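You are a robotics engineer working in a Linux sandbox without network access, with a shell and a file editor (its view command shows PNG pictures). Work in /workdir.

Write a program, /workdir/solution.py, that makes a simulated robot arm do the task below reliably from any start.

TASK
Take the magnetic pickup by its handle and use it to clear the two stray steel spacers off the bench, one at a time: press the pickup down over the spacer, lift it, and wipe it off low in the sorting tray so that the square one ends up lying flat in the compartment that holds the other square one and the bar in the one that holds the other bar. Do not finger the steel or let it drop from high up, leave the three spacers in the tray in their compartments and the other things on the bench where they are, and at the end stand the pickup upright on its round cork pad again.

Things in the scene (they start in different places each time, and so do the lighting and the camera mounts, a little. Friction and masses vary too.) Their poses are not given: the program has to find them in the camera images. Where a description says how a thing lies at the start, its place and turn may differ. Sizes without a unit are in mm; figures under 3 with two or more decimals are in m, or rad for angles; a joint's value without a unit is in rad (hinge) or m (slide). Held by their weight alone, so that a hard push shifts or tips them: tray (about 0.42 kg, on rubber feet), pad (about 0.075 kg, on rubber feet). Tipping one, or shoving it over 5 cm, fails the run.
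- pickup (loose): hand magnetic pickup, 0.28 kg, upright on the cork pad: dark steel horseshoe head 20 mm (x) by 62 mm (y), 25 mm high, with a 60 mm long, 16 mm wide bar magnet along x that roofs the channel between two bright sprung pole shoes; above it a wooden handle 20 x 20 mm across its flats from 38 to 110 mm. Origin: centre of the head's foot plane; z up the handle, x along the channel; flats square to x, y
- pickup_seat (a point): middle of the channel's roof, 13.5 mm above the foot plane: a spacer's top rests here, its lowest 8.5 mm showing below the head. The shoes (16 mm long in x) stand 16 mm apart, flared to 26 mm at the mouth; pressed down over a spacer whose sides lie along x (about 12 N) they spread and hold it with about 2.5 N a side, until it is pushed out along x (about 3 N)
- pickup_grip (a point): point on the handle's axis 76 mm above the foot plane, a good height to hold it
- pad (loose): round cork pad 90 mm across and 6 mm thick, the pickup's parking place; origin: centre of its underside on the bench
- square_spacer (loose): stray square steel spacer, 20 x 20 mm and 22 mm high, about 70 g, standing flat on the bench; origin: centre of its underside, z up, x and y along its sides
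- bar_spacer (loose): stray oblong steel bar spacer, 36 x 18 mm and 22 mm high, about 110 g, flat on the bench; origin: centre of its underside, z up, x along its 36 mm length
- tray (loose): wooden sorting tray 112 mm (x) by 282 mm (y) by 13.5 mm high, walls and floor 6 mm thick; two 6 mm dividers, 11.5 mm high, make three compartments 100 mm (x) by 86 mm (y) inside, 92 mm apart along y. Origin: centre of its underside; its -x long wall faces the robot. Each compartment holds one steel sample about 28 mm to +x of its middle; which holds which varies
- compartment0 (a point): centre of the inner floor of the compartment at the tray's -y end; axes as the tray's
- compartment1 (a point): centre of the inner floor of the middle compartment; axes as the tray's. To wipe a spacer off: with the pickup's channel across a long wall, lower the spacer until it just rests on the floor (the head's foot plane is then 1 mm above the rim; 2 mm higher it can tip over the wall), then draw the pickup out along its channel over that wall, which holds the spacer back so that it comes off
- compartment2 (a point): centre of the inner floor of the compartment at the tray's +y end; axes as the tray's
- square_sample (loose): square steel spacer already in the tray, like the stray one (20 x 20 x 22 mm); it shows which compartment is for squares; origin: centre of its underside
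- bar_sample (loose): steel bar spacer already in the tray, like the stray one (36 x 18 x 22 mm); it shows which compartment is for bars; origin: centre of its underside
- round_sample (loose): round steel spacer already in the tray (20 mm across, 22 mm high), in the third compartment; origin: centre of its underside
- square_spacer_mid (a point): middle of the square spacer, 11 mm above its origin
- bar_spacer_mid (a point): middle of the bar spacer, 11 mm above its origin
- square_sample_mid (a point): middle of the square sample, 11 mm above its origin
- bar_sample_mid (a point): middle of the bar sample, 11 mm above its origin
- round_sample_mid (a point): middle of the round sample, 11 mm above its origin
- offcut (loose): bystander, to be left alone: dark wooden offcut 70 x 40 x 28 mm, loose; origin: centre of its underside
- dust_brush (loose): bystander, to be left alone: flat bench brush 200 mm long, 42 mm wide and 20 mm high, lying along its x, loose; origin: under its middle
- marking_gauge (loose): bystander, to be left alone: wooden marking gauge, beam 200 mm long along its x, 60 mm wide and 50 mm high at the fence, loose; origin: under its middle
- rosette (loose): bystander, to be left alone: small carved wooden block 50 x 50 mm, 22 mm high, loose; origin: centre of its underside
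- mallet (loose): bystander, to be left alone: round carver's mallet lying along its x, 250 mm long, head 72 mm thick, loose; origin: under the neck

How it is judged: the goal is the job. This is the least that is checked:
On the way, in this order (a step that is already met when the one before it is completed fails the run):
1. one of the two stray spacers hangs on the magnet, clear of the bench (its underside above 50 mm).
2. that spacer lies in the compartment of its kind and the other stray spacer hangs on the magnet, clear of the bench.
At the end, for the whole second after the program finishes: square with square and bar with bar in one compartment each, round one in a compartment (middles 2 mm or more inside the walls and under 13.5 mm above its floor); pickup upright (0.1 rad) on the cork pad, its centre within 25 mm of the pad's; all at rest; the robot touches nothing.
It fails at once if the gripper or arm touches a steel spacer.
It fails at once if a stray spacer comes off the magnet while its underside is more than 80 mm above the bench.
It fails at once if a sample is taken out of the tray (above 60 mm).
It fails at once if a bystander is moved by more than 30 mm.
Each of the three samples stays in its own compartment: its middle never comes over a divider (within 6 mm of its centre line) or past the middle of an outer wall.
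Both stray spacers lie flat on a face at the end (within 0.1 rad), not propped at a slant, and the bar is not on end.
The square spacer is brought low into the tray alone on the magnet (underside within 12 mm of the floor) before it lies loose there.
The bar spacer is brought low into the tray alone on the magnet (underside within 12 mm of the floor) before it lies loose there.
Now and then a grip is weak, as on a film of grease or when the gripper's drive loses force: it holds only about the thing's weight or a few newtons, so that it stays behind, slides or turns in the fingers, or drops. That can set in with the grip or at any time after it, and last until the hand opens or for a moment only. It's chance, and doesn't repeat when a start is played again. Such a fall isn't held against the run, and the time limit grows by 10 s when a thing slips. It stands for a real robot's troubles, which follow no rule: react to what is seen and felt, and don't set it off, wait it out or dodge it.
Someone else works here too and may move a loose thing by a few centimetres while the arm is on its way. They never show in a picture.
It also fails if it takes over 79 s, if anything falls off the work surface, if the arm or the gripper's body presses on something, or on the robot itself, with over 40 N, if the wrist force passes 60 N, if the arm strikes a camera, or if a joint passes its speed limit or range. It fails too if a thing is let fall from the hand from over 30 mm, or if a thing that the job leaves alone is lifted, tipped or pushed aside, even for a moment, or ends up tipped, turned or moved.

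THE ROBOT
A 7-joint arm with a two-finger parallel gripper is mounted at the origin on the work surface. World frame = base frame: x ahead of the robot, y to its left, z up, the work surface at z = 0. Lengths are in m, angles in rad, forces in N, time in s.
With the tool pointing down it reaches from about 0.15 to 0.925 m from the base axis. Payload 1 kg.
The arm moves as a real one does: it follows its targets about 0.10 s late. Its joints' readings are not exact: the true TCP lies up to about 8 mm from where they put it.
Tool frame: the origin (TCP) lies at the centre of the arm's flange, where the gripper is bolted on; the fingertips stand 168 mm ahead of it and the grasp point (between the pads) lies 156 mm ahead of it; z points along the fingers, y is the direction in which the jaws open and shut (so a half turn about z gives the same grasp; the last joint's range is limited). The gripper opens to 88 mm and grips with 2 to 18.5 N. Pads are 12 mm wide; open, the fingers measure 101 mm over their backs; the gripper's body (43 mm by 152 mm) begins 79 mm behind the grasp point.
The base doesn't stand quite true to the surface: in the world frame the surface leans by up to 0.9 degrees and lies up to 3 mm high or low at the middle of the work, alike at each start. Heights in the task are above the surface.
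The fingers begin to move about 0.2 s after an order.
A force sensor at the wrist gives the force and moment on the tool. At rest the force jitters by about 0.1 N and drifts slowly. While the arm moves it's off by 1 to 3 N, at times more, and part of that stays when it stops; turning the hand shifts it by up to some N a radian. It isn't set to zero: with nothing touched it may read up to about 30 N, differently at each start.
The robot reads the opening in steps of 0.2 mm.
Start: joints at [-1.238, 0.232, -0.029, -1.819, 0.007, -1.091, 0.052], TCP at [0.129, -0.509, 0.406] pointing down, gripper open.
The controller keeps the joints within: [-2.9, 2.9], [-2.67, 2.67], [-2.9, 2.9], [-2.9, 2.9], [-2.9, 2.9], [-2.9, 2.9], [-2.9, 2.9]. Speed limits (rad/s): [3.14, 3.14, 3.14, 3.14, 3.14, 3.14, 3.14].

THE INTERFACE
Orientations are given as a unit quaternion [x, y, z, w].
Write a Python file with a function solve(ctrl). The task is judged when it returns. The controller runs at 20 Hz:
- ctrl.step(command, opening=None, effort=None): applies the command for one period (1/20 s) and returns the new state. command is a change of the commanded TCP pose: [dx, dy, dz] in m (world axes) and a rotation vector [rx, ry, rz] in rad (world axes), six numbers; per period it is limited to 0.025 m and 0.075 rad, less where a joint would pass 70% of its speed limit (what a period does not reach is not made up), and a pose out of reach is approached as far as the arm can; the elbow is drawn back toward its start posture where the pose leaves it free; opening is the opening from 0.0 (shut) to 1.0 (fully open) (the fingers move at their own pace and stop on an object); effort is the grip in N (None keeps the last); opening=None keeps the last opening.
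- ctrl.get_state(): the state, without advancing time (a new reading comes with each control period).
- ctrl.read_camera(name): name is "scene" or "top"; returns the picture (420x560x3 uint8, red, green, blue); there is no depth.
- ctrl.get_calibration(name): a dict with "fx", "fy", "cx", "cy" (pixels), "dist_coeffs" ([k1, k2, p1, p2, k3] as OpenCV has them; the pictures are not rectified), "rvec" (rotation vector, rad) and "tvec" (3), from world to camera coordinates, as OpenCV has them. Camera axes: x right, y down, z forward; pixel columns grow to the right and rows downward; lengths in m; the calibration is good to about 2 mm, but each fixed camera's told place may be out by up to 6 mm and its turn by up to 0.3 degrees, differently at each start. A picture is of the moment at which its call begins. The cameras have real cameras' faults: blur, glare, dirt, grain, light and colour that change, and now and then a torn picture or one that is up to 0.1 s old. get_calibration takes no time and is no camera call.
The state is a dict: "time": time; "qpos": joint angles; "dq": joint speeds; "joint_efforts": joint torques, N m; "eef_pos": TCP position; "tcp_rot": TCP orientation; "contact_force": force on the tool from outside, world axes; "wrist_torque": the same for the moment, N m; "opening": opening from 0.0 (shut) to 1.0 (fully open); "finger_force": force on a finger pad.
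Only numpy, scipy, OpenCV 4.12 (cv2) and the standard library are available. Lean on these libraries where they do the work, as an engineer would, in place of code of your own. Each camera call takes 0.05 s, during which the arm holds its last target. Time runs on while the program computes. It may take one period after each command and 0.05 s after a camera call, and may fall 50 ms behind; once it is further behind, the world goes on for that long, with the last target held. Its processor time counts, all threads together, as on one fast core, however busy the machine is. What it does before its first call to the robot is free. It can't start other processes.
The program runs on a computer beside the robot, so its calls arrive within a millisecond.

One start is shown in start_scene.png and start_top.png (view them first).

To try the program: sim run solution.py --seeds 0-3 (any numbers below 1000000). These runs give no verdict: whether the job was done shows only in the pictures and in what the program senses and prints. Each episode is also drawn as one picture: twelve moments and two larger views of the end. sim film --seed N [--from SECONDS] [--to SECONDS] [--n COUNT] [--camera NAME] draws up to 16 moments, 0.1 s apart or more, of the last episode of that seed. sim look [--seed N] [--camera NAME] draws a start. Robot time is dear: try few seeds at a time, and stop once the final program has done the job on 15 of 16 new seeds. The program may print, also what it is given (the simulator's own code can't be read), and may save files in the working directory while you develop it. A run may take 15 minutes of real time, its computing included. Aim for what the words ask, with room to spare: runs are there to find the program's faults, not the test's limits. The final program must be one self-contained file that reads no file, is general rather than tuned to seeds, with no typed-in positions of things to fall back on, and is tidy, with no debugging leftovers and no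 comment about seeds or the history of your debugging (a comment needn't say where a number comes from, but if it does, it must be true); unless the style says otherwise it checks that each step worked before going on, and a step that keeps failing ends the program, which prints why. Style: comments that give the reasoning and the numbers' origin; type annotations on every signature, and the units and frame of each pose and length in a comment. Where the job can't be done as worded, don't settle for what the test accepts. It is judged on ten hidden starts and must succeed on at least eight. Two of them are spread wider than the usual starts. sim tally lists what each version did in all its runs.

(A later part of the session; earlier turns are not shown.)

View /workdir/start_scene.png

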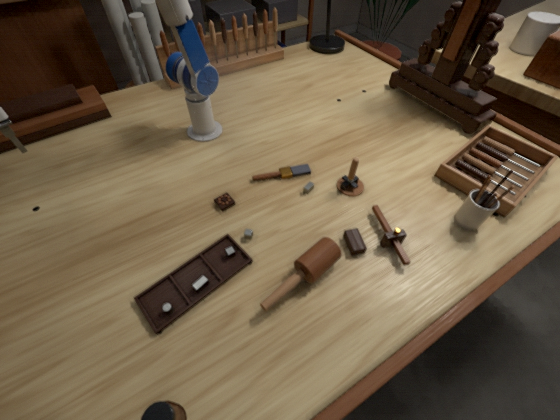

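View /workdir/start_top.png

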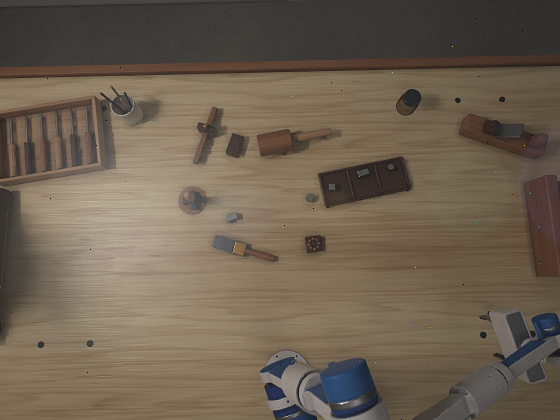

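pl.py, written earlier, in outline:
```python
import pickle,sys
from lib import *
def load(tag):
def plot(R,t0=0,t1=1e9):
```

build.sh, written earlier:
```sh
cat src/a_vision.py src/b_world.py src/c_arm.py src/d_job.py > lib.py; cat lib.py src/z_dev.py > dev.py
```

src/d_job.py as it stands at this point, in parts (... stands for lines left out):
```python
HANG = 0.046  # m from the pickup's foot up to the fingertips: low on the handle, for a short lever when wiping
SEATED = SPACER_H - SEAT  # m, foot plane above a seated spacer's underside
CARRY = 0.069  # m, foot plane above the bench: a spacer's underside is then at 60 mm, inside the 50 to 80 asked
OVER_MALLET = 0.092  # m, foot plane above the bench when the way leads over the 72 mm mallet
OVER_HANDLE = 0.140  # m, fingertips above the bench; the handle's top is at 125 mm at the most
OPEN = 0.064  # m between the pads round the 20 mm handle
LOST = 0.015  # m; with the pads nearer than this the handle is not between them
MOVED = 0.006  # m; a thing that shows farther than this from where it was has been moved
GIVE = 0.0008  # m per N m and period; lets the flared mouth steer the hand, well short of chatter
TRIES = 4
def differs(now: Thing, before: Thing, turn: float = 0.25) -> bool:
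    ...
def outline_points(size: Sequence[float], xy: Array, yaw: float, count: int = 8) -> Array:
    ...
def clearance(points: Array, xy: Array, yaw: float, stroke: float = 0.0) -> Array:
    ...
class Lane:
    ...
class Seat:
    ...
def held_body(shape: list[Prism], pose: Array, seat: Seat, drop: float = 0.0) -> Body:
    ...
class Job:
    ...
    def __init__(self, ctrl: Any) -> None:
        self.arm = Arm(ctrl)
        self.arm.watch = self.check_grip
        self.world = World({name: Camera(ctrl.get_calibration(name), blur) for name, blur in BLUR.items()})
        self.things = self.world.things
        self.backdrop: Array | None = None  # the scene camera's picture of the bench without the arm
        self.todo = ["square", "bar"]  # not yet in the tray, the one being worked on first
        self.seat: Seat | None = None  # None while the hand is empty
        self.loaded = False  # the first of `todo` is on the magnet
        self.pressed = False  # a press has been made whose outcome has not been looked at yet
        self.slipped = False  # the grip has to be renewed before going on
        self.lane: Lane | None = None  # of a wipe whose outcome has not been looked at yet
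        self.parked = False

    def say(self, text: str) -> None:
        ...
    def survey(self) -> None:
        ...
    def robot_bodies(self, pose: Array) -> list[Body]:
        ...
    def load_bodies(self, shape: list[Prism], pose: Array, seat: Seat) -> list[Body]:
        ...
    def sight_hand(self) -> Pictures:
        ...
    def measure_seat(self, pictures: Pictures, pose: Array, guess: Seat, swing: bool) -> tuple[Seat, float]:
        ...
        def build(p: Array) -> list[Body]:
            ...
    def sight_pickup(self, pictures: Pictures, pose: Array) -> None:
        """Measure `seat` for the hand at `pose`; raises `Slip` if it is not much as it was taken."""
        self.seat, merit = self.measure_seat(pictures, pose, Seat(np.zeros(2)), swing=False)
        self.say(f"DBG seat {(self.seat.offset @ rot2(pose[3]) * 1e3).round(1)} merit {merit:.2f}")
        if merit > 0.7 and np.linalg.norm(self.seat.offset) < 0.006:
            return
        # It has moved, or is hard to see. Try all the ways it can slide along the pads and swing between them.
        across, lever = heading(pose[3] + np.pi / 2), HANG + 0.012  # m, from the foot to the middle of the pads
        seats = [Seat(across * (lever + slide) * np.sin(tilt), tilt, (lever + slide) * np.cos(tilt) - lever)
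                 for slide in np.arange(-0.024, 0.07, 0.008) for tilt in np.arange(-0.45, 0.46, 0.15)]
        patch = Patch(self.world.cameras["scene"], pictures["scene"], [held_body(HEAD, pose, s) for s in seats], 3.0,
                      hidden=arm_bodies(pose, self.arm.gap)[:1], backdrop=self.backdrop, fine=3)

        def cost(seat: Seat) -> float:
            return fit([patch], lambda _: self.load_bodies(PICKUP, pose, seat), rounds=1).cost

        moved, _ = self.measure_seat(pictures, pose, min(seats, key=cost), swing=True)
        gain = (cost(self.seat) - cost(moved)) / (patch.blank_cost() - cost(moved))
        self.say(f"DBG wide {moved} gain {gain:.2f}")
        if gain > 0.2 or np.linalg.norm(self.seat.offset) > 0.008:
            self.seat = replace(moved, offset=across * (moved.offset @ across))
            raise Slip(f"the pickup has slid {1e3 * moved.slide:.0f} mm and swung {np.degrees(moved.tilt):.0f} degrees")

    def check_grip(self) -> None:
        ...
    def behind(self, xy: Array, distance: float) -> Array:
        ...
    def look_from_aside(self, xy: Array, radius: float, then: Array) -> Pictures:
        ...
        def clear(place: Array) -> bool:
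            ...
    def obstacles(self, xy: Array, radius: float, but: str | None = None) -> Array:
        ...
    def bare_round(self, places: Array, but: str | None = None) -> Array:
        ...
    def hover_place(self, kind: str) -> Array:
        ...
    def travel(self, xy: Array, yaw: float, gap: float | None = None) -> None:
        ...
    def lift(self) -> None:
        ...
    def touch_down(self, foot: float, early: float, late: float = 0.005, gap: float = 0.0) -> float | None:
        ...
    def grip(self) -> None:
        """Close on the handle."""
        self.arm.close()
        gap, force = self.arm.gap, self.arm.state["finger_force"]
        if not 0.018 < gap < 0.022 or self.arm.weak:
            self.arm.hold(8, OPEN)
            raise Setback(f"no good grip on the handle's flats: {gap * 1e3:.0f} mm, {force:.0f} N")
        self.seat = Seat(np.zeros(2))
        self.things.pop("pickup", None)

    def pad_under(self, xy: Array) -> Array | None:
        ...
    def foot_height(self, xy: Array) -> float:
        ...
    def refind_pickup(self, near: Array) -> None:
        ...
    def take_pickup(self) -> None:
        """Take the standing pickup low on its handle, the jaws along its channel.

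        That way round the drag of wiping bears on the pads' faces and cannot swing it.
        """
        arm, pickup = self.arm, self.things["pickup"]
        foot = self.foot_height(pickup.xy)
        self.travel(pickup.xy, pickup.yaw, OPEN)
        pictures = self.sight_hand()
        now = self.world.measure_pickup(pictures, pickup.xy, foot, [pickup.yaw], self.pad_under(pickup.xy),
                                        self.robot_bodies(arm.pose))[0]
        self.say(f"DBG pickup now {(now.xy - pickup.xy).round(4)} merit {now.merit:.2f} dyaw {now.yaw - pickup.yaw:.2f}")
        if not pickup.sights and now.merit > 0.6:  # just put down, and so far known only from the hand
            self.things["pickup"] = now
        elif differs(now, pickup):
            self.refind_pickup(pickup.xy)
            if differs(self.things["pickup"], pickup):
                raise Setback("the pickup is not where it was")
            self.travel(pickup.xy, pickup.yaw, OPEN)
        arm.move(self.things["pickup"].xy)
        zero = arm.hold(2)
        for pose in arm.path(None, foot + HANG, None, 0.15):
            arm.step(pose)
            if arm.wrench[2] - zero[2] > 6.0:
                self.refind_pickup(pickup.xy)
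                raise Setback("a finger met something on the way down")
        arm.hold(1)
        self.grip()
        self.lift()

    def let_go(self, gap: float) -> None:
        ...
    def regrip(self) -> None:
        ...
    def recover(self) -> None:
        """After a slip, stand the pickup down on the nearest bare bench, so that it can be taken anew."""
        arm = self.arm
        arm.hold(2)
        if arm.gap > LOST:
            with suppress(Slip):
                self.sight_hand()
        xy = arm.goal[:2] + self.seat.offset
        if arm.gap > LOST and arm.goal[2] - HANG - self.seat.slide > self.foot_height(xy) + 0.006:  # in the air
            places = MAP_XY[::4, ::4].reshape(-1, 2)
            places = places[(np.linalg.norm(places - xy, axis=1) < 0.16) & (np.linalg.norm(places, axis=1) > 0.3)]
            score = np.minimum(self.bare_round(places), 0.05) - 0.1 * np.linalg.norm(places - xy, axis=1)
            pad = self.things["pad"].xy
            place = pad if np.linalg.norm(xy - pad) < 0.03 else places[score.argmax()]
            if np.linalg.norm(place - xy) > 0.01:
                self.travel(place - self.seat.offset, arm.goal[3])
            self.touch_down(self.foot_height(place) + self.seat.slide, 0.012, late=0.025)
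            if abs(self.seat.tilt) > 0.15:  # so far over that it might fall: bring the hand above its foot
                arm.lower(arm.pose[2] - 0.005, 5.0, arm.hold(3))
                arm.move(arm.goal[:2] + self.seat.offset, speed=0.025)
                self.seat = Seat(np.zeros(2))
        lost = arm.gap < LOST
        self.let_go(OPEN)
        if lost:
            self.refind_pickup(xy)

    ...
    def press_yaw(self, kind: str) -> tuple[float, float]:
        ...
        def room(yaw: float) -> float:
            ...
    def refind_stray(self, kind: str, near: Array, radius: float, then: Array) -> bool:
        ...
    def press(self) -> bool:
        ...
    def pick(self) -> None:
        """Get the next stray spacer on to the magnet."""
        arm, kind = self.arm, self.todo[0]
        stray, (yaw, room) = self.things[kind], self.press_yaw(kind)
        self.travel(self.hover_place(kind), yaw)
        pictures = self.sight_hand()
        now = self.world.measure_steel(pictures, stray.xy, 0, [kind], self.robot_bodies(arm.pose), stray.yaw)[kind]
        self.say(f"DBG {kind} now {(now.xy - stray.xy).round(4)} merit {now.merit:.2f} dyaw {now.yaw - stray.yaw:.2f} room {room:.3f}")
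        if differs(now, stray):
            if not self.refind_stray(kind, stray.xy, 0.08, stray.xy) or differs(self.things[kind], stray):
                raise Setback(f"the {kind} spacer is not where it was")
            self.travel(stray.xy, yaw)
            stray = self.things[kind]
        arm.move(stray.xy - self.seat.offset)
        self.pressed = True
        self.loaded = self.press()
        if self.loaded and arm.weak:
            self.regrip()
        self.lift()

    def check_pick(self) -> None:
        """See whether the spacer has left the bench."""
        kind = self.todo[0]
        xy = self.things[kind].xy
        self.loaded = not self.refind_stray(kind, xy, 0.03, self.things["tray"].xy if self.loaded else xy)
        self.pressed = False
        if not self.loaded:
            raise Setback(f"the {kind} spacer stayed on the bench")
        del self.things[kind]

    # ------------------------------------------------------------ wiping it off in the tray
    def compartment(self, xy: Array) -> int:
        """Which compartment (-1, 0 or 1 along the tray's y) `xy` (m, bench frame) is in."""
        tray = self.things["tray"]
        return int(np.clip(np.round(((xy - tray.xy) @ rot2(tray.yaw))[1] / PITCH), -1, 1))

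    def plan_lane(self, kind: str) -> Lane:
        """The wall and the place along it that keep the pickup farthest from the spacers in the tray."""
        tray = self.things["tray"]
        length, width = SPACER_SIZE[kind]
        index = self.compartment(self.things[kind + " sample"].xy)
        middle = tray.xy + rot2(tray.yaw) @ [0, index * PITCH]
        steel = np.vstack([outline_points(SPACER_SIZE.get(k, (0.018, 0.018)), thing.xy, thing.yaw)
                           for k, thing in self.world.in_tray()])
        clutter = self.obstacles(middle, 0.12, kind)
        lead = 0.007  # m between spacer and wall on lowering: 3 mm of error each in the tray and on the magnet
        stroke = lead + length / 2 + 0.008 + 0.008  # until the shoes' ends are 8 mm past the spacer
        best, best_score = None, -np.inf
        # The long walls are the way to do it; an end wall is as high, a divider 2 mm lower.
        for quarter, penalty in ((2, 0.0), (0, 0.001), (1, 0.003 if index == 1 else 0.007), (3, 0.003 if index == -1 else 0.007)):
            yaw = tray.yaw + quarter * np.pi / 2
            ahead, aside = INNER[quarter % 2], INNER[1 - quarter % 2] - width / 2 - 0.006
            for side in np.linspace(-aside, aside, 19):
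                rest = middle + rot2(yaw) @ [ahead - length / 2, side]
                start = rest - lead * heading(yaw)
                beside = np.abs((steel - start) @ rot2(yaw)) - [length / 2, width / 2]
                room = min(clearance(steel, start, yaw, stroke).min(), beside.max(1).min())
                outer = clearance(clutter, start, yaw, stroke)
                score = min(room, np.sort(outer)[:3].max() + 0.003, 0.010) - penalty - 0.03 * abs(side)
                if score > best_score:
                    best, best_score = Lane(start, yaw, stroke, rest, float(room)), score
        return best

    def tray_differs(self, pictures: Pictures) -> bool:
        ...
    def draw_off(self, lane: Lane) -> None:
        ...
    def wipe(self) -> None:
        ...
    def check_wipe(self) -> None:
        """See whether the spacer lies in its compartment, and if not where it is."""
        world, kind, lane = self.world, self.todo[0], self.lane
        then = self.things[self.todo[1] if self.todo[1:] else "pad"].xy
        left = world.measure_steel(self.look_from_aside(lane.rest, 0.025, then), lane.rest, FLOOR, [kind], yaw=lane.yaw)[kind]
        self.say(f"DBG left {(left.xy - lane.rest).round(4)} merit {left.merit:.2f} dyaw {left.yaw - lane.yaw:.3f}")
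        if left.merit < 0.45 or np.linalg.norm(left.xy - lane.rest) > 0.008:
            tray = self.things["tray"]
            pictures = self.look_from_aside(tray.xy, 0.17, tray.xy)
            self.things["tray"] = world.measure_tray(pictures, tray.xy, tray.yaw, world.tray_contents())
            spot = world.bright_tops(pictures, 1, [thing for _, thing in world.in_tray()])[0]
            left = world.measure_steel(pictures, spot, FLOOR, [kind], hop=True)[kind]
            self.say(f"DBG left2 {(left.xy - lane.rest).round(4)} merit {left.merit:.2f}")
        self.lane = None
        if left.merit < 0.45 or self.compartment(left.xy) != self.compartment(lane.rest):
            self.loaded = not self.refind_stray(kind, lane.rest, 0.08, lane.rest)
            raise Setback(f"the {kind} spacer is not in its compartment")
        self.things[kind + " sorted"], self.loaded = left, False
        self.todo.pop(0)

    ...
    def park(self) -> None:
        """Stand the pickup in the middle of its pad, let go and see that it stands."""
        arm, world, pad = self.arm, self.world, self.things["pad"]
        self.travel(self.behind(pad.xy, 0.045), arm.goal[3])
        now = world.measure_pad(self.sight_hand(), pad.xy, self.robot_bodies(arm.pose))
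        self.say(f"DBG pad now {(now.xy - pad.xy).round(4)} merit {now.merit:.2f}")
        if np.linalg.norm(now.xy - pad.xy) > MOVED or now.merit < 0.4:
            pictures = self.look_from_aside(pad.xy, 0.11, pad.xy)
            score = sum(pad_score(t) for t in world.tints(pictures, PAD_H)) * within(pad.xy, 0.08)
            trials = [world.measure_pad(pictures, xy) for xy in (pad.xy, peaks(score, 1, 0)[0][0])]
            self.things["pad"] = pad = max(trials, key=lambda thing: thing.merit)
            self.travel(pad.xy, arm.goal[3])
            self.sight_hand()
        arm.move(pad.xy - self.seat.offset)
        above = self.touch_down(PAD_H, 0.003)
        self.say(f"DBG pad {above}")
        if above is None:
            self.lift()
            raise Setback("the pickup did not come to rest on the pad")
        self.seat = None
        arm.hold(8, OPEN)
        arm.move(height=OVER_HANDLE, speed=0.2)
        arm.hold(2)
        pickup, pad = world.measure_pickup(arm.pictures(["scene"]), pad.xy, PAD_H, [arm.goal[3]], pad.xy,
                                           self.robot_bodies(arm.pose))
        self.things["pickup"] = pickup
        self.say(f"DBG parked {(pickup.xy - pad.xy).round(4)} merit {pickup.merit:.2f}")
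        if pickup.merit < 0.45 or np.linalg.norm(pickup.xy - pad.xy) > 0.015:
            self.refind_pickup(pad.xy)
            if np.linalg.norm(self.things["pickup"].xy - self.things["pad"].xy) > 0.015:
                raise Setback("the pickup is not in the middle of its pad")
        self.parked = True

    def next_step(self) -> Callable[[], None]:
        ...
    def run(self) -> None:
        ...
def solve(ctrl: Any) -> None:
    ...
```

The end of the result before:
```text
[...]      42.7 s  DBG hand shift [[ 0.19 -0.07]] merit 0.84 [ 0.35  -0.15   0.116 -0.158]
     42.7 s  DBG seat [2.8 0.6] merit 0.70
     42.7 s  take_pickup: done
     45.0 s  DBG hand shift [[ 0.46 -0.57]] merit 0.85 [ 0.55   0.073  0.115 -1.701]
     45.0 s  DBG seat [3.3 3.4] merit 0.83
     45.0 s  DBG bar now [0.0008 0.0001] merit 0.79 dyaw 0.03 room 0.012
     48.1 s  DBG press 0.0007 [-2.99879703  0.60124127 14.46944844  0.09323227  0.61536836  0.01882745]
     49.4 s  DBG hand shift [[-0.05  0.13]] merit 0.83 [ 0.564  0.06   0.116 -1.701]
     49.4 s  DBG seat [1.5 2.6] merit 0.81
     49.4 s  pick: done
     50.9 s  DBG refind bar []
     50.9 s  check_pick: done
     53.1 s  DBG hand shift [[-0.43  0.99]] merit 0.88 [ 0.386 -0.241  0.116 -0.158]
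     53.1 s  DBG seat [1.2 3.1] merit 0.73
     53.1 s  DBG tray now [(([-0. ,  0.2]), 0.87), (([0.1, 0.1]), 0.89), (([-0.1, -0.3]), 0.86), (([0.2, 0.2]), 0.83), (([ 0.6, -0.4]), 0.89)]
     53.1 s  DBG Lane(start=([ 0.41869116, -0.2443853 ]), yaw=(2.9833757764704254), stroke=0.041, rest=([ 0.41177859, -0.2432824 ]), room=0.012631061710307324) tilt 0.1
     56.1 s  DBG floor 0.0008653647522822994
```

```bash
cd /workdir; python3 pl.py 32301 5 36
```

View /workdir/pics/cr.png

View /workdir/pics/pl.png

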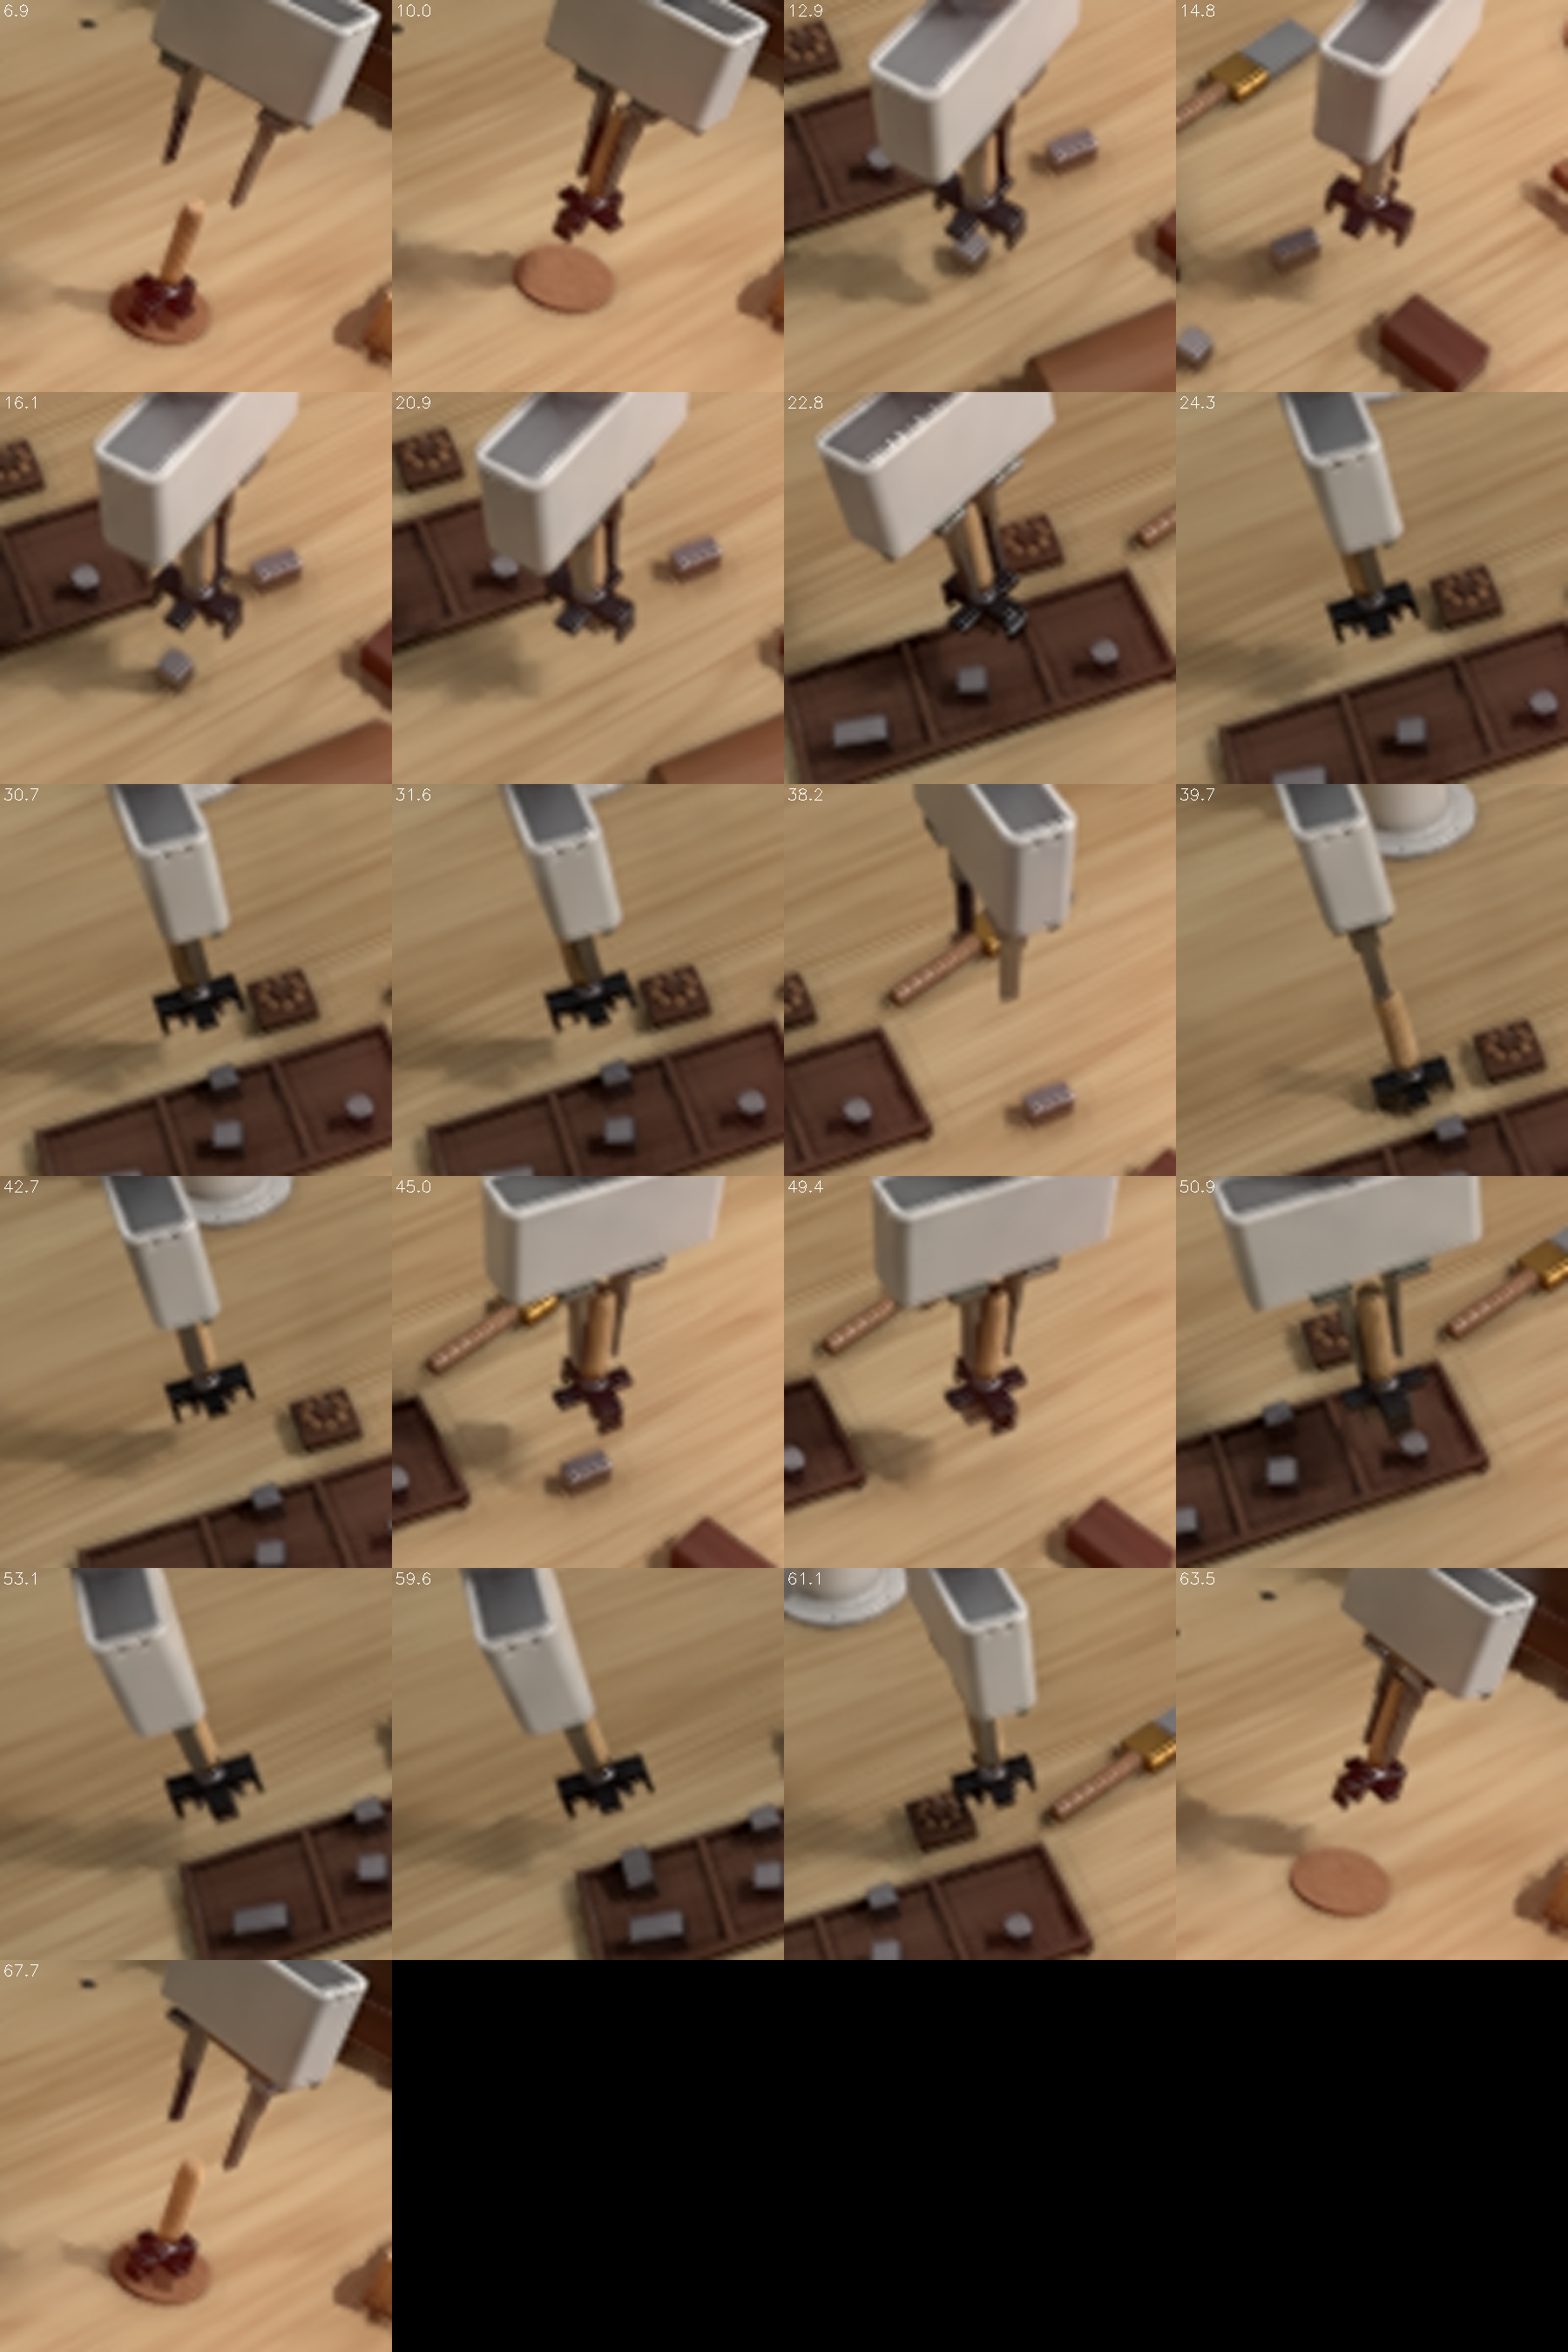

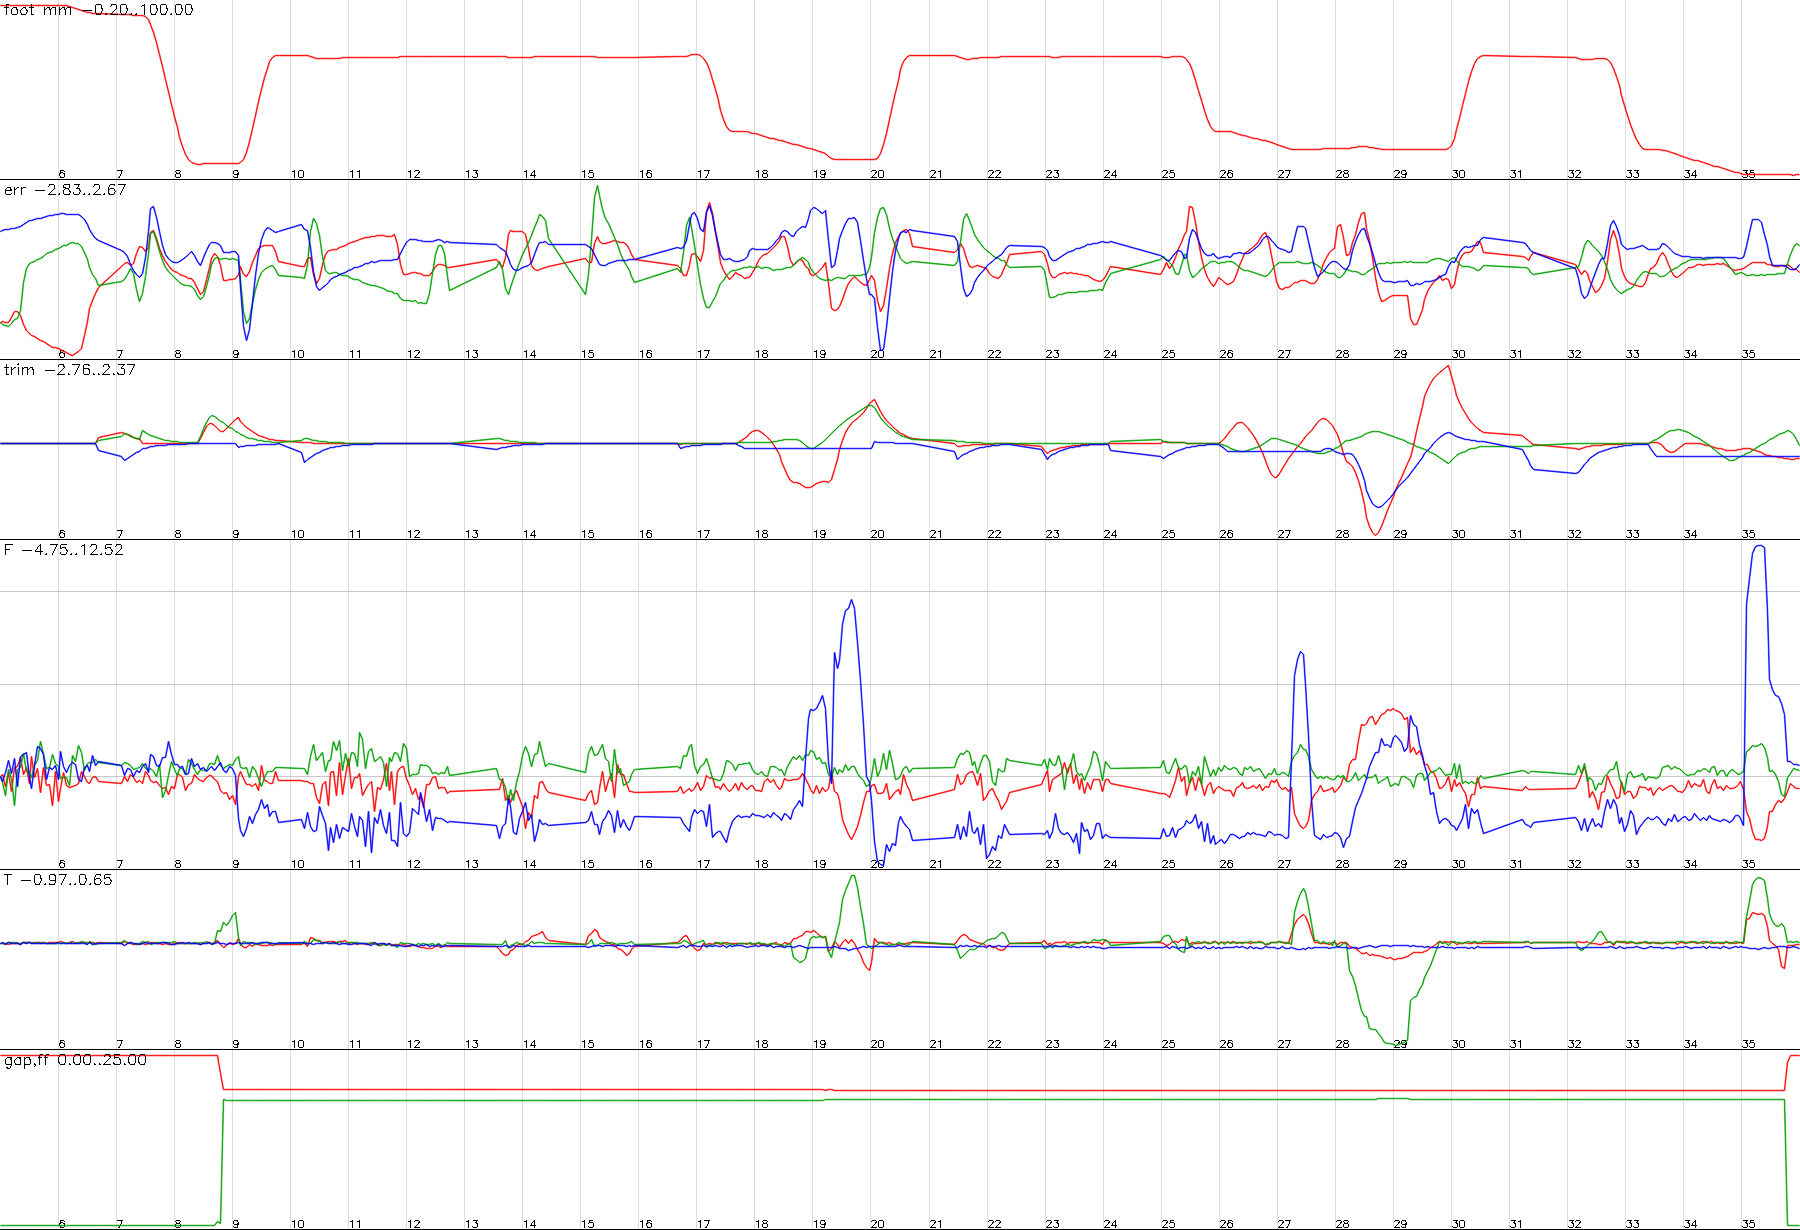

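```bash
cd /workdir; cat > tq.py <<'E'
from pl import *
for tag in sys.argv[1:]:
    d,R=load(tag);G=np.array(d['goals'])[:len(R)]
    hi=(G[:,2]>HANG+CARRY-1e-4)&(R[:,11]<25)
    idx=np.flatnonzero(hi);segs=np.split(idx,np.flatnonzero(np.diff(idx)>1)+1)
    print(tag,[ (round(float(np.linalg.norm(R[s,8:10]-R[s[min(3,len(s)-1)],8:10],axis=1).max()),2),round(float(np.linalg.norm(R[s,8:10]-R[0,8:10],axis=1).max()),2)) for s in segs], R[0,8:11].round(2), 'ff',R[hi,12].min().round(1),R[hi,12].max().round(1))
E
python3 tq.py 30484 30987 32301 30745 30006; grep -E "seat|wide" out.txt | cut -c1-60 | sed 's/Seat(offset=array//' | awk '{printf "%s | ", $0} NR%3==0{print ""}'
```

```text
      9.3 s  DBG seat [1.4 0.2] merit 0.78 |      10.6 s  DBG seat [ 2.5 -1.8] merit 0.88 |      13.4 s  DBG seat [ 1.8 -1.3] merit 0.86 | 
     17.7 s  DBG seat [ 1.3 -1.3] merit 0.86 |      20.8 s  DBG seat [0.4 0.7] merit 0.80 |      26.8 s  DBG seat [1.3 0.2] merit 0.80 | 
     29.3 s  DBG seat [ 1.3 -1.5] merit 0.88 |      33.8 s  DBG seat [ 1.  -1.1] merit 0.88 |      36.5 s  DBG seat [0.  1.7] merit 0.82 | 
     43.0 s  DBG seat [0.3 1.4] merit 0.80 |      46.4 s  DBG seat [ 1.7 -0.6] merit 0.85 |      10.0 s  DBG seat [-1.5 -2.8] merit 0.74 | 
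     12.9 s  DBG seat [ 2.  -0.5] merit 0.53 |      12.9 s  DBG wide ([-0.00584185, -0.002 |      16.1 s  DBG seat [ 0.1 -4.4] merit 0.65 | 
     16.1 s  DBG wide ([-0.00546562, -0.002 |      20.9 s  DBG seat [ 0.8 -3.4] merit 0.63 |      20.9 s  DBG wide ([-0.00576454, -0.002 | 
     24.3 s  DBG seat [ 2.6 -7.5] merit 0.78 |      24.3 s  DBG wide ([ 0.00226185, -0.008 |      30.7 s  DBG seat [ 2.  -8.9] merit 0.75 | 
     30.7 s  DBG wide ([ 0.00114451, -0.009 |      31.6 s  DBG seat [ 2.3 -8.5] merit 0.75 |      31.6 s  DBG wide ([ 0.00158076, -0.009 | 
     42.7 s  DBG seat [2.8 0.6] merit 0.70 |      45.0 s  DBG seat [3.3 3.4] merit 0.83 |      49.4 s  DBG seat [1.5 2.6] merit 0.81 | 
     53.1 s  DBG seat [1.2 3.1] merit 0.73 |      59.6 s  DBG seat [1.8 2.9] merit 0.72 |      63.5 s  DBG seat [ 1.9 -1. ] merit 0.75 | 
      9.1 s  DBG seat [-1.   0.5] merit 0.64 |       9.1 s  DBG wide ([ 0.00083638, -0.000 |      12.3 s  DBG seat [ 1.1 -1.8] merit 0.76 | 
     16.7 s  DBG seat [ 0.3 -1.3] merit 0.79 |      19.8 s  DBG seat [ 2.  -2.3] merit 0.75 |      25.8 s  DBG seat [ 1.3 -3.1] merit 0.73 | 
     28.7 s  DBG seat [-2.2 -3.1] merit 0.89 |      33.2 s  DBG seat [-2.  -3.4] merit 0.87 |      38.9 s  DBG seat [ 0.4 -1.5] merit 0.78 | 
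     45.5 s  DBG seat [ 0.5 -2. ] merit 0.76 |      48.7 s  DBG seat [-0.8  0.3] merit 0.77 |      10.1 s  DBG seat [-0.5 -0.6] merit 0.67 | 
     10.1 s  DBG wide ([-0.00065911, -0.000 |      11.8 s  DBG seat [2. 0.] merit 0.71 |      16.1 s  DBG seat [0.9 0.5] merit 0.69 | 
     16.1 s  DBG wide ([ 0.00112485, -0.000 |      19.8 s  DBG seat [-0.9  0.9] merit 0.68 |      19.8 s  DBG wide ([-0.00072139,  0.001 | 
     26.3 s  DBG seat [-0.3  1.1] merit 0.66 |      26.3 s  DBG wide ([0.00010229, 0.00132 |      30.8 s  DBG seat [0.4 1. ] merit 0.72 | 
     35.2 s  DBG seat [0.3 0.4] merit 0.72 |      38.3 s  DBG seat [1.3 4.2] merit 0.65 |      38.3 s  DBG wide ([-0.00119109, -0.005 | 
     46.5 s  DBG seat [ 0.  -0.6] merit 0.63 |      46.5 s  DBG wide ([1.05925061e-05, 3.8 |      50.0 s  DBG seat [-0.5  0. ] merit 0.71 | 
Traceback (most recent call last):
  File "/workdir/tq.py", line 3, in <module>
    d,R=load(tag);G=np.array(d['goals'])[:len(R)]
        ~~~~^^^^^
  File "/workdir/pl.py", line 8, in load
    R=np.array(R);G=np.array(d['goals'])[:len(R)];E=R[:,1:4]-(.8*np.roll(G,2,0)+.2*np.roll(G,1,0))[:,:3]
                             ~^^^^^^^^^
KeyError: 'goals'
```

```bash
cd /workdir; python3 tq.py 30987 32301 30745 30006
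```

```text
30987 [(0.14, 0.33), (0.19, 0.32), (0.13, 0.28), (0.19, 0.34), (0.13, 0.29)] [ 0.06 -0.1   0.02] ff 18.3 18.5
32301 [(0.15, 0.14), (0.17, 0.18), (0.07, 0.07), (0.1, 0.09), (0.16, 0.15), (0.15, 0.16)] [ 0.   -0.02  0.03] ff 18.4 18.5
30745 [(0.1, 0.1), (0.15, 0.21), (0.14, 0.17), (0.13, 0.11), (0.13, 0.14)] [-0.03  0.19  0.06] ff 18.3 18.5
30006 [(0.15, 0.22), (0.16, 0.19), (0.22, 0.24), (0.17, 0.16), (0.13, 0.13)] [-0.44 -0.02 -0.21] ff 18.4 18.5
```

```bash
cd /workdir; python3 - <<'E'
import re
p='src/d_job.py';s=open(p).read()
def rep(a,b):
    global s
    assert s.count(a)==1,a
    s=s.replace(a,b)
rep('''        self.seat, merit = self.measure_seat(pictures, pose, Seat(np.zeros(2)), swing=False)
''','''        across, lever = heading(pose[3] + np.pi / 2), HANG + 0.012  # m, from the foot to the middle of the pads
        taken = across * (self.off_centre or 0.0)
        self.seat, merit = self.measure_seat(pictures, pose, Seat(taken), swing=False)
        shift = np.linalg.norm(self.seat.offset - taken)
        if self.off_centre is None:
            self.off_centre = float(np.clip(self.seat.offset @ across, -0.005, 0.005))
''')
rep('''        if merit > 0.7 and np.linalg.norm(self.seat.offset) < 0.006:
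''','''        if merit > 0.6 and shift < 0.005:
''')
rep('''swing between them.
        across, lever = heading(pose[3] + np.pi / 2), HANG + 0.012  # m, from the foot to the middle of the pads
        seats = [Seat(across * (lever''','''swing between them.
        seats = [Seat(taken + across * (lever''')
rep('''if gain > 0.2 or np.linalg.norm(self.seat.offset) > 0.008:''','''if gain > 0.25 or shift > 0.008:''')
rep('''        self.loaded = False  # the first''','''        self.off_centre: float | None = None  # m across the jaws, as first seen after gripping
        self.loaded = False  # the first''')
rep('''        self.seat = Seat(np.zeros(2))
        self.things.pop("pickup", None)''','''        self.seat, self.off_centre = Seat(np.zeros(2)), None
        self.things.pop("pickup", None)''')
rep('''        if not self.loaded:
            raise Setback(f"the {kind} spacer stayed on the bench")
''','''        if not self.loaded:
            # If it has been moved that is the reason. If not, the handle may have given way in the fingers.
            moved = np.linalg.norm(self.things[kind].xy - xy) > MOVED
            raise (Slip if self.seat and not moved else Setback)(f"the {kind} spacer stayed on the bench")
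''')
rep('''        pictures = self.sight_hand()
        tilt = self.measure_seat(pictures, arm.pose, self.seat, swing=True)[0].tilt
        if self.tray_differs(pictures):
            world.find_tray(self.look_from_aside(tray.xy, 0.17, tray.xy))
            lane = self.plan_lane(kind)
            self.travel(lane.start, lane.yaw)
        else:
            lane = self.plan_lane(kind)
''','''        pictures = self.sight_hand()
        if self.tray_differs(pictures):
            world.find_tray(self.look_from_aside(tray.xy, 0.17, tray.xy))
            lane = self.plan_lane(kind)
            self.travel(self.things["tray"].xy + rot2(tray.yaw) @ [-0.060, along], lane.yaw)
            pictures = self.sight_hand()
        tilt = self.measure_seat(pictures, arm.pose, self.seat, swing=True)[0].tilt
        lane = self.plan_lane(kind, lane.yaw)  # the sighting has corrected the cameras
''')
rep('''    def plan_lane(self, kind: str) -> Lane:
        """The wall and the place along it that keep the pickup farthest from the spacers in the tray."""''','''    def plan_lane(self, kind: str, towards: float | None = None) -> Lane:
        """The wall and the place along it that keep the pickup farthest from the spacers in the tray.

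        With `towards` (rad, world), only the wall in that direction is considered.
        """''')
rep('''            ahead, aside = INNER''','''            if towards is not None and abs(wrap(yaw - towards)) > np.pi / 4:
                continue
            ahead, aside = INNER''')
rep('''            raise Setback(f"the {kind} spacer is not in its compartment")''','''            raise (Slip if self.seat else Setback)(f"the {kind} spacer is not in its compartment")''')
rep('''            raise Setback("the pickup did not come to rest on the pad")''','''            raise Slip("the pickup did not come to rest on the pad")''')
open(p,'w').write(s)
E
sh build.sh; cat > f.sh <<'E'
grep -v -E "hand shift|s  DBG (.* sample|pad \[)|DBG seat|DBG tray now|: done" ${1:-out.txt} | sed 's/array//g; s/np.float64//g' | cut -c1-180
E
sim run dev.py --seeds 6-9 > out.txt; sh f.sh
```

```text
seed 6: ran (58.1 s, 5.05 s of it while the program computed)
  peaks (forces smoothed over 0.04 s; joint_speed as a share of its limit): {'wrist_N': 12.2, 'joint_speed': 0.49}
  printed:
    tag 30287
      0.6 s  DBG tray [ 0.5551 -0.1961] 12 merit 0.66
      0.6 s  DBG pickup [0.4907 0.3496] 30 merit 0.73
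      0.6 s  DBG bar [0.5559 0.0251] 159 merit 0.78
      0.6 s  DBG square [0.5594 0.1623] 17 merit 0.69
      6.3 s  DBG pickup now [-0.0006  0.0006] merit 0.76 dyaw 0.04
      9.1 s  take_pickup: the pads are 11 mm apart and press with 0 N
     13.4 s  DBG pickup now [-0.0009  0.0004] merit 0.76 dyaw 0.02
     18.3 s  DBG square now [-0.0001  0.0004] merit 0.73 dyaw 0.00 room 0.012
     21.4 s  DBG press 0.0002 [-1.13154923e+00  1.17446447e-01  1.01141716e+01 -3.00807334e-02
      2.86931113e-01  7.45738963e-03]
     24.2 s  DBG refind square []
     26.2 s  DBG Lane(start=([ 0.56339526, -0.07789651]), yaw=(0.20705722476923008), stroke=0.033, rest=([ 0.57024574, -0.07645744]), room=0.008141077522684333) tilt -1.9
     29.5 s  DBG floor 0.0006135080509923965
     34.0 s  DBG left [-0.0025  0.0002] merit 0.81 dyaw -0.012
     35.0 s  DBG bar now [-0.0001 -0.0001] merit 0.86 dyaw -0.00 room 0.012
     38.1 s  DBG press 0.0003 [-2.30743838e+00  5.78938823e-01  1.25429681e+01  9.74605777e-02
      5.10991937e-01  1.11907897e-02]
     40.8 s  DBG refind bar []
     42.0 s  DBG Lane(start=([ 0.52803986, -0.20549616]), yaw=(3.3486498783590233), stroke=0.041, rest=([ 0.52118938, -0.20693522]), room=0.011446009902864554) tilt 0.1
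     45.0 s  DBG floor 0.0006614328088114449
     48.5 s  DBG wide Seat(offset=([ 0.0025188 , -0.00715685]), tilt=(-0.026722707646264054), slide=(-0.0006512774797095486)) gain 0.01
     50.5 s  DBG left [ 0.0004 -0.0009] merit 0.82 dyaw -0.007
     52.4 s  DBG wide Seat(offset=([ 0.00239568, -0.00862085]), tilt=(-0.03498150639864574), slide=(-0.0006512774797095486)) gain 0.01
     52.4 s  DBG pad now [-0.0004  0.0013] merit 0.79
     55.3 s  DBG pad 0.0006345857977154215
     56.7 s  DBG parked [0. 0.] merit 0.78
seed 7: ran (51.25 s, 3.35 s of it while the program computed)
  peaks (forces smoothed over 0.04 s; joint_speed as a share of its limit): {'wrist_N': 9.91, 'joint_speed': 0.4}
  printed:
    tag 28712
      0.6 s  DBG tray [ 0.5014 -0.2908] -4 merit 0.89
      0.6 s  DBG pickup [0.4937 0.3942] -17 merit 0.80
      0.6 s  DBG square [ 0.5355 -0.0982] -17 merit 0.77
      0.6 s  DBG bar [0.6903 0.1094] 142 merit 0.79
      6.4 s  DBG pickup now [ 0.0007 -0.0009] merit 0.81 dyaw 0.06
     11.8 s  DBG square now [-0.     -0.0003] merit 0.79 dyaw 0.02 room 0.012
     14.8 s  DBG press 0.0003 [-9.63549933e-01  3.19195523e-02  1.13035462e+01  3.64402937e-02
      1.34150256e-01 -1.11049343e-02]
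     17.4 s  DBG refind square []
     18.5 s  DBG Lane(start=([ 0.47940068, -0.17573076]), yaw=(3.0657534878595025), stroke=0.033, rest=([ 0.4724208 , -0.17520039]), room=0.01244227930240896) tilt 0.8
     21.4 s  DBG floor 0.000631964569929172
     26.1 s  DBG left [0.0024 0.0004] merit 0.79 dyaw -0.023
     27.2 s  DBG bar now [ 0.0002 -0.0008] merit 0.80 dyaw 0.01 room 0.012
     30.3 s  DBG press 0.0007 [-2.64742905e+00 -3.42971104e-03  1.13209540e+01 -4.61315898e-02
      4.37165756e-01  9.96282376e-03]
     33.1 s  DBG refind bar []
     35.0 s  DBG Lane(start=([ 0.46980199, -0.38155111]), yaw=(3.0657534878595025), stroke=0.041, rest=([ 0.46282211, -0.38102075]), room=0.013329215016775826) tilt 0.4
     38.0 s  DBG floor 0.0007640920694102771
     43.3 s  DBG left [ 0.0001 -0.0002] merit 0.87 dyaw -0.027
     45.7 s  DBG pad now [-0.  0.] merit 0.86
     48.5 s  DBG pad 0.0007577825324620244
     49.9 s  DBG parked [-0.0029  0.0012] merit 0.81
seed 8: ran (56.54 s, 4.69 s of it while the program computed)
  peaks (forces smoothed over 0.04 s; joint_speed as a share of its limit): {'wrist_N': 10.95, 'joint_speed': 0.34}; upsets: ['square_spacer was moved 16 mm at 10.1 s']
  printed:
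    tag 30643
      0.6 s  DBG tray [ 0.5305 -0.3369] 9 merit 0.81
      0.6 s  DBG pickup [0.4219 0.2503] -19 merit 0.84
      0.6 s  DBG square [ 0.4882 -0.1342] 54 merit 0.75
      0.6 s  DBG bar [0.5236 0.2013] 45 merit 0.74
      6.1 s  DBG pickup now [-0.0002  0.0006] merit 0.86 dyaw 0.04
     11.1 s  DBG square now [-0.0116  0.0155] merit 0.62 dyaw -0.97 room 0.012
     12.5 s  DBG refind square [(([0.0089858 , 0.01281004]), 0.7644727015745386)]
     12.5 s  pick: the square spacer is not where it was
     13.9 s  DBG square now [-0.0011  0.0008] merit 0.66 dyaw 0.04 room 0.012
     17.0 s  DBG press 0.0001 [-1.84399554e+00  1.08866237e+00  1.31183060e+01  1.95972656e-01
      3.62898334e-01  2.93006459e-03]
     19.6 s  DBG refind square []
     22.6 s  DBG Lane(start=([ 0.56957326, -0.42323668]), yaw=(0.15368554260580541), stroke=0.033, rest=([ 0.57649076, -0.42216511]), room=0.010003484703966323) tilt 1.0
     25.9 s  DBG floor 0.0006297768738841095
     30.6 s  DBG left [-0.0008 -0.0024] merit 0.74 dyaw 0.013
     32.6 s  DBG wide Seat(offset=([-0.00572127,  0.00519166]), tilt=(-0.09111405626466387), slide=(0.007258891143778798)) gain 0.02
     32.6 s  DBG bar now [ 0.0006 -0.0006] merit 0.80 dyaw -0.01 room 0.012
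     36.3 s  DBG press 0.0002 [-1.27348469 -0.32380449 10.28285739 -0.21676087  0.36130733 -0.01930804]
     37.6 s  DBG wide Seat(offset=([ 0.00251881, -0.00392849]), tilt=(-0.034392100851804275), slide=(-0.0006512774797095416)) gain 0.00
     39.2 s  DBG refind bar []
     40.8 s  DBG Lane(start=([ 0.48615584, -0.25310957]), yaw=(3.2952781961955986), stroke=0.041, rest=([ 0.47923835, -0.25418114]), room=0.011264780494509838) tilt 1.4
     43.9 s  DBG floor 0.0005737168234474371
     49.0 s  DBG left [-0.      0.0004] merit 0.87 dyaw -0.029
     50.7 s  DBG wide Seat(offset=([ 0.00296378, -0.00801175]), tilt=(0.064162594145657), slide=(-0.0006512774797095416)) gain 0.03
     50.7 s  DBG pad now [-0.0017  0.0006] merit 0.85
     53.8 s  DBG pad 0.0004916956988527191
     55.1 s  DBG parked [-0.0044  0.0004] merit 0.82
seed 9: ran (56.08 s, 4.18 s of it while the program computed)
  peaks (forces smoothed over 0.04 s; joint_speed as a share of its limit): {'wrist_N': 14.67, 'joint_speed': 0.51}; upsets: ['square_spacer was moved 22 mm at 5.5 s']
  printed:
    tag 30692
      0.6 s  DBG tray [ 0.5687 -0.254 ] 5 merit 0.86
      0.6 s  DBG pickup [0.4969 0.4135] 146 merit 0.80
      0.6 s  DBG square [0.5322 0.1973] 13 merit 0.65
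      0.6 s  DBG bar [0.4975 0.0211] 65 merit 0.68
      6.9 s  DBG pickup now [ 0.0006 -0.0002] merit 0.84 dyaw 0.01
     11.2 s  DBG square now [ 0.0013 -0.0153] merit 0.22 dyaw -0.33 room 0.012
     12.7 s  DBG refind square [(([-0.01924085, -0.01047634]), 0.6827146969029826)]
     12.7 s  pick: the square spacer is not where it was
     14.0 s  DBG square now [-0.0009  0.0005] merit 0.80 dyaw 0.01 room 0.012
     17.1 s  DBG press 0.0003 [-1.14559182 -0.10810554 10.66760696 -0.02842859  0.1645469  -0.01504489]
     19.8 s  DBG refind square []
     22.0 s  DBG Lane(start=([ 0.54201124, -0.36184105]), yaw=(3.2301765322274347), stroke=0.033, rest=([ 0.53503869, -0.36246033]), room=0.010587844976644136) tilt 0.8
     25.0 s  DBG floor 0.0006446496180330455
     29.8 s  DBG left [0.0006 0.0011] merit 0.84 dyaw -0.037
     32.5 s  DBG bar now [-0.0005  0.0001] merit 0.82 dyaw -0.01 room 0.012
     35.8 s  DBG press 0.0003 [-2.78864091e+00  3.63463595e-01  1.48375857e+01  6.03909896e-02
      5.73083136e-01 -5.18010423e-03]
     38.5 s  DBG refind bar []
     40.1 s  DBG Lane(start=([ 0.54051288, -0.26408374]), yaw=(3.2301765322274347), stroke=0.041, rest=([ 0.53354033, -0.26470302]), room=0.014262274284684368) tilt -0.5
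     43.2 s  DBG floor 0.0008099733423937786
     48.3 s  DBG left [0.0015 0.0007] merit 0.85 dyaw -0.018
     50.6 s  DBG pad now [ 0.0001 -0.0007] merit 0.82
     53.3 s  DBG pad 0.0007187579580293924
     54.7 s  DBG parked [-0.0026 -0.0015] merit 0.80
seed 6 drawn, picture: /workdir/pics/film_19_6.png
seed 7 drawn, picture: /workdir/pics/film_19_7.png
seed 8 drawn, picture: /workdir/pics/film_19_8.png
seed 9 drawn, picture: /workdir/pics/film_19_9.png
4 run
```

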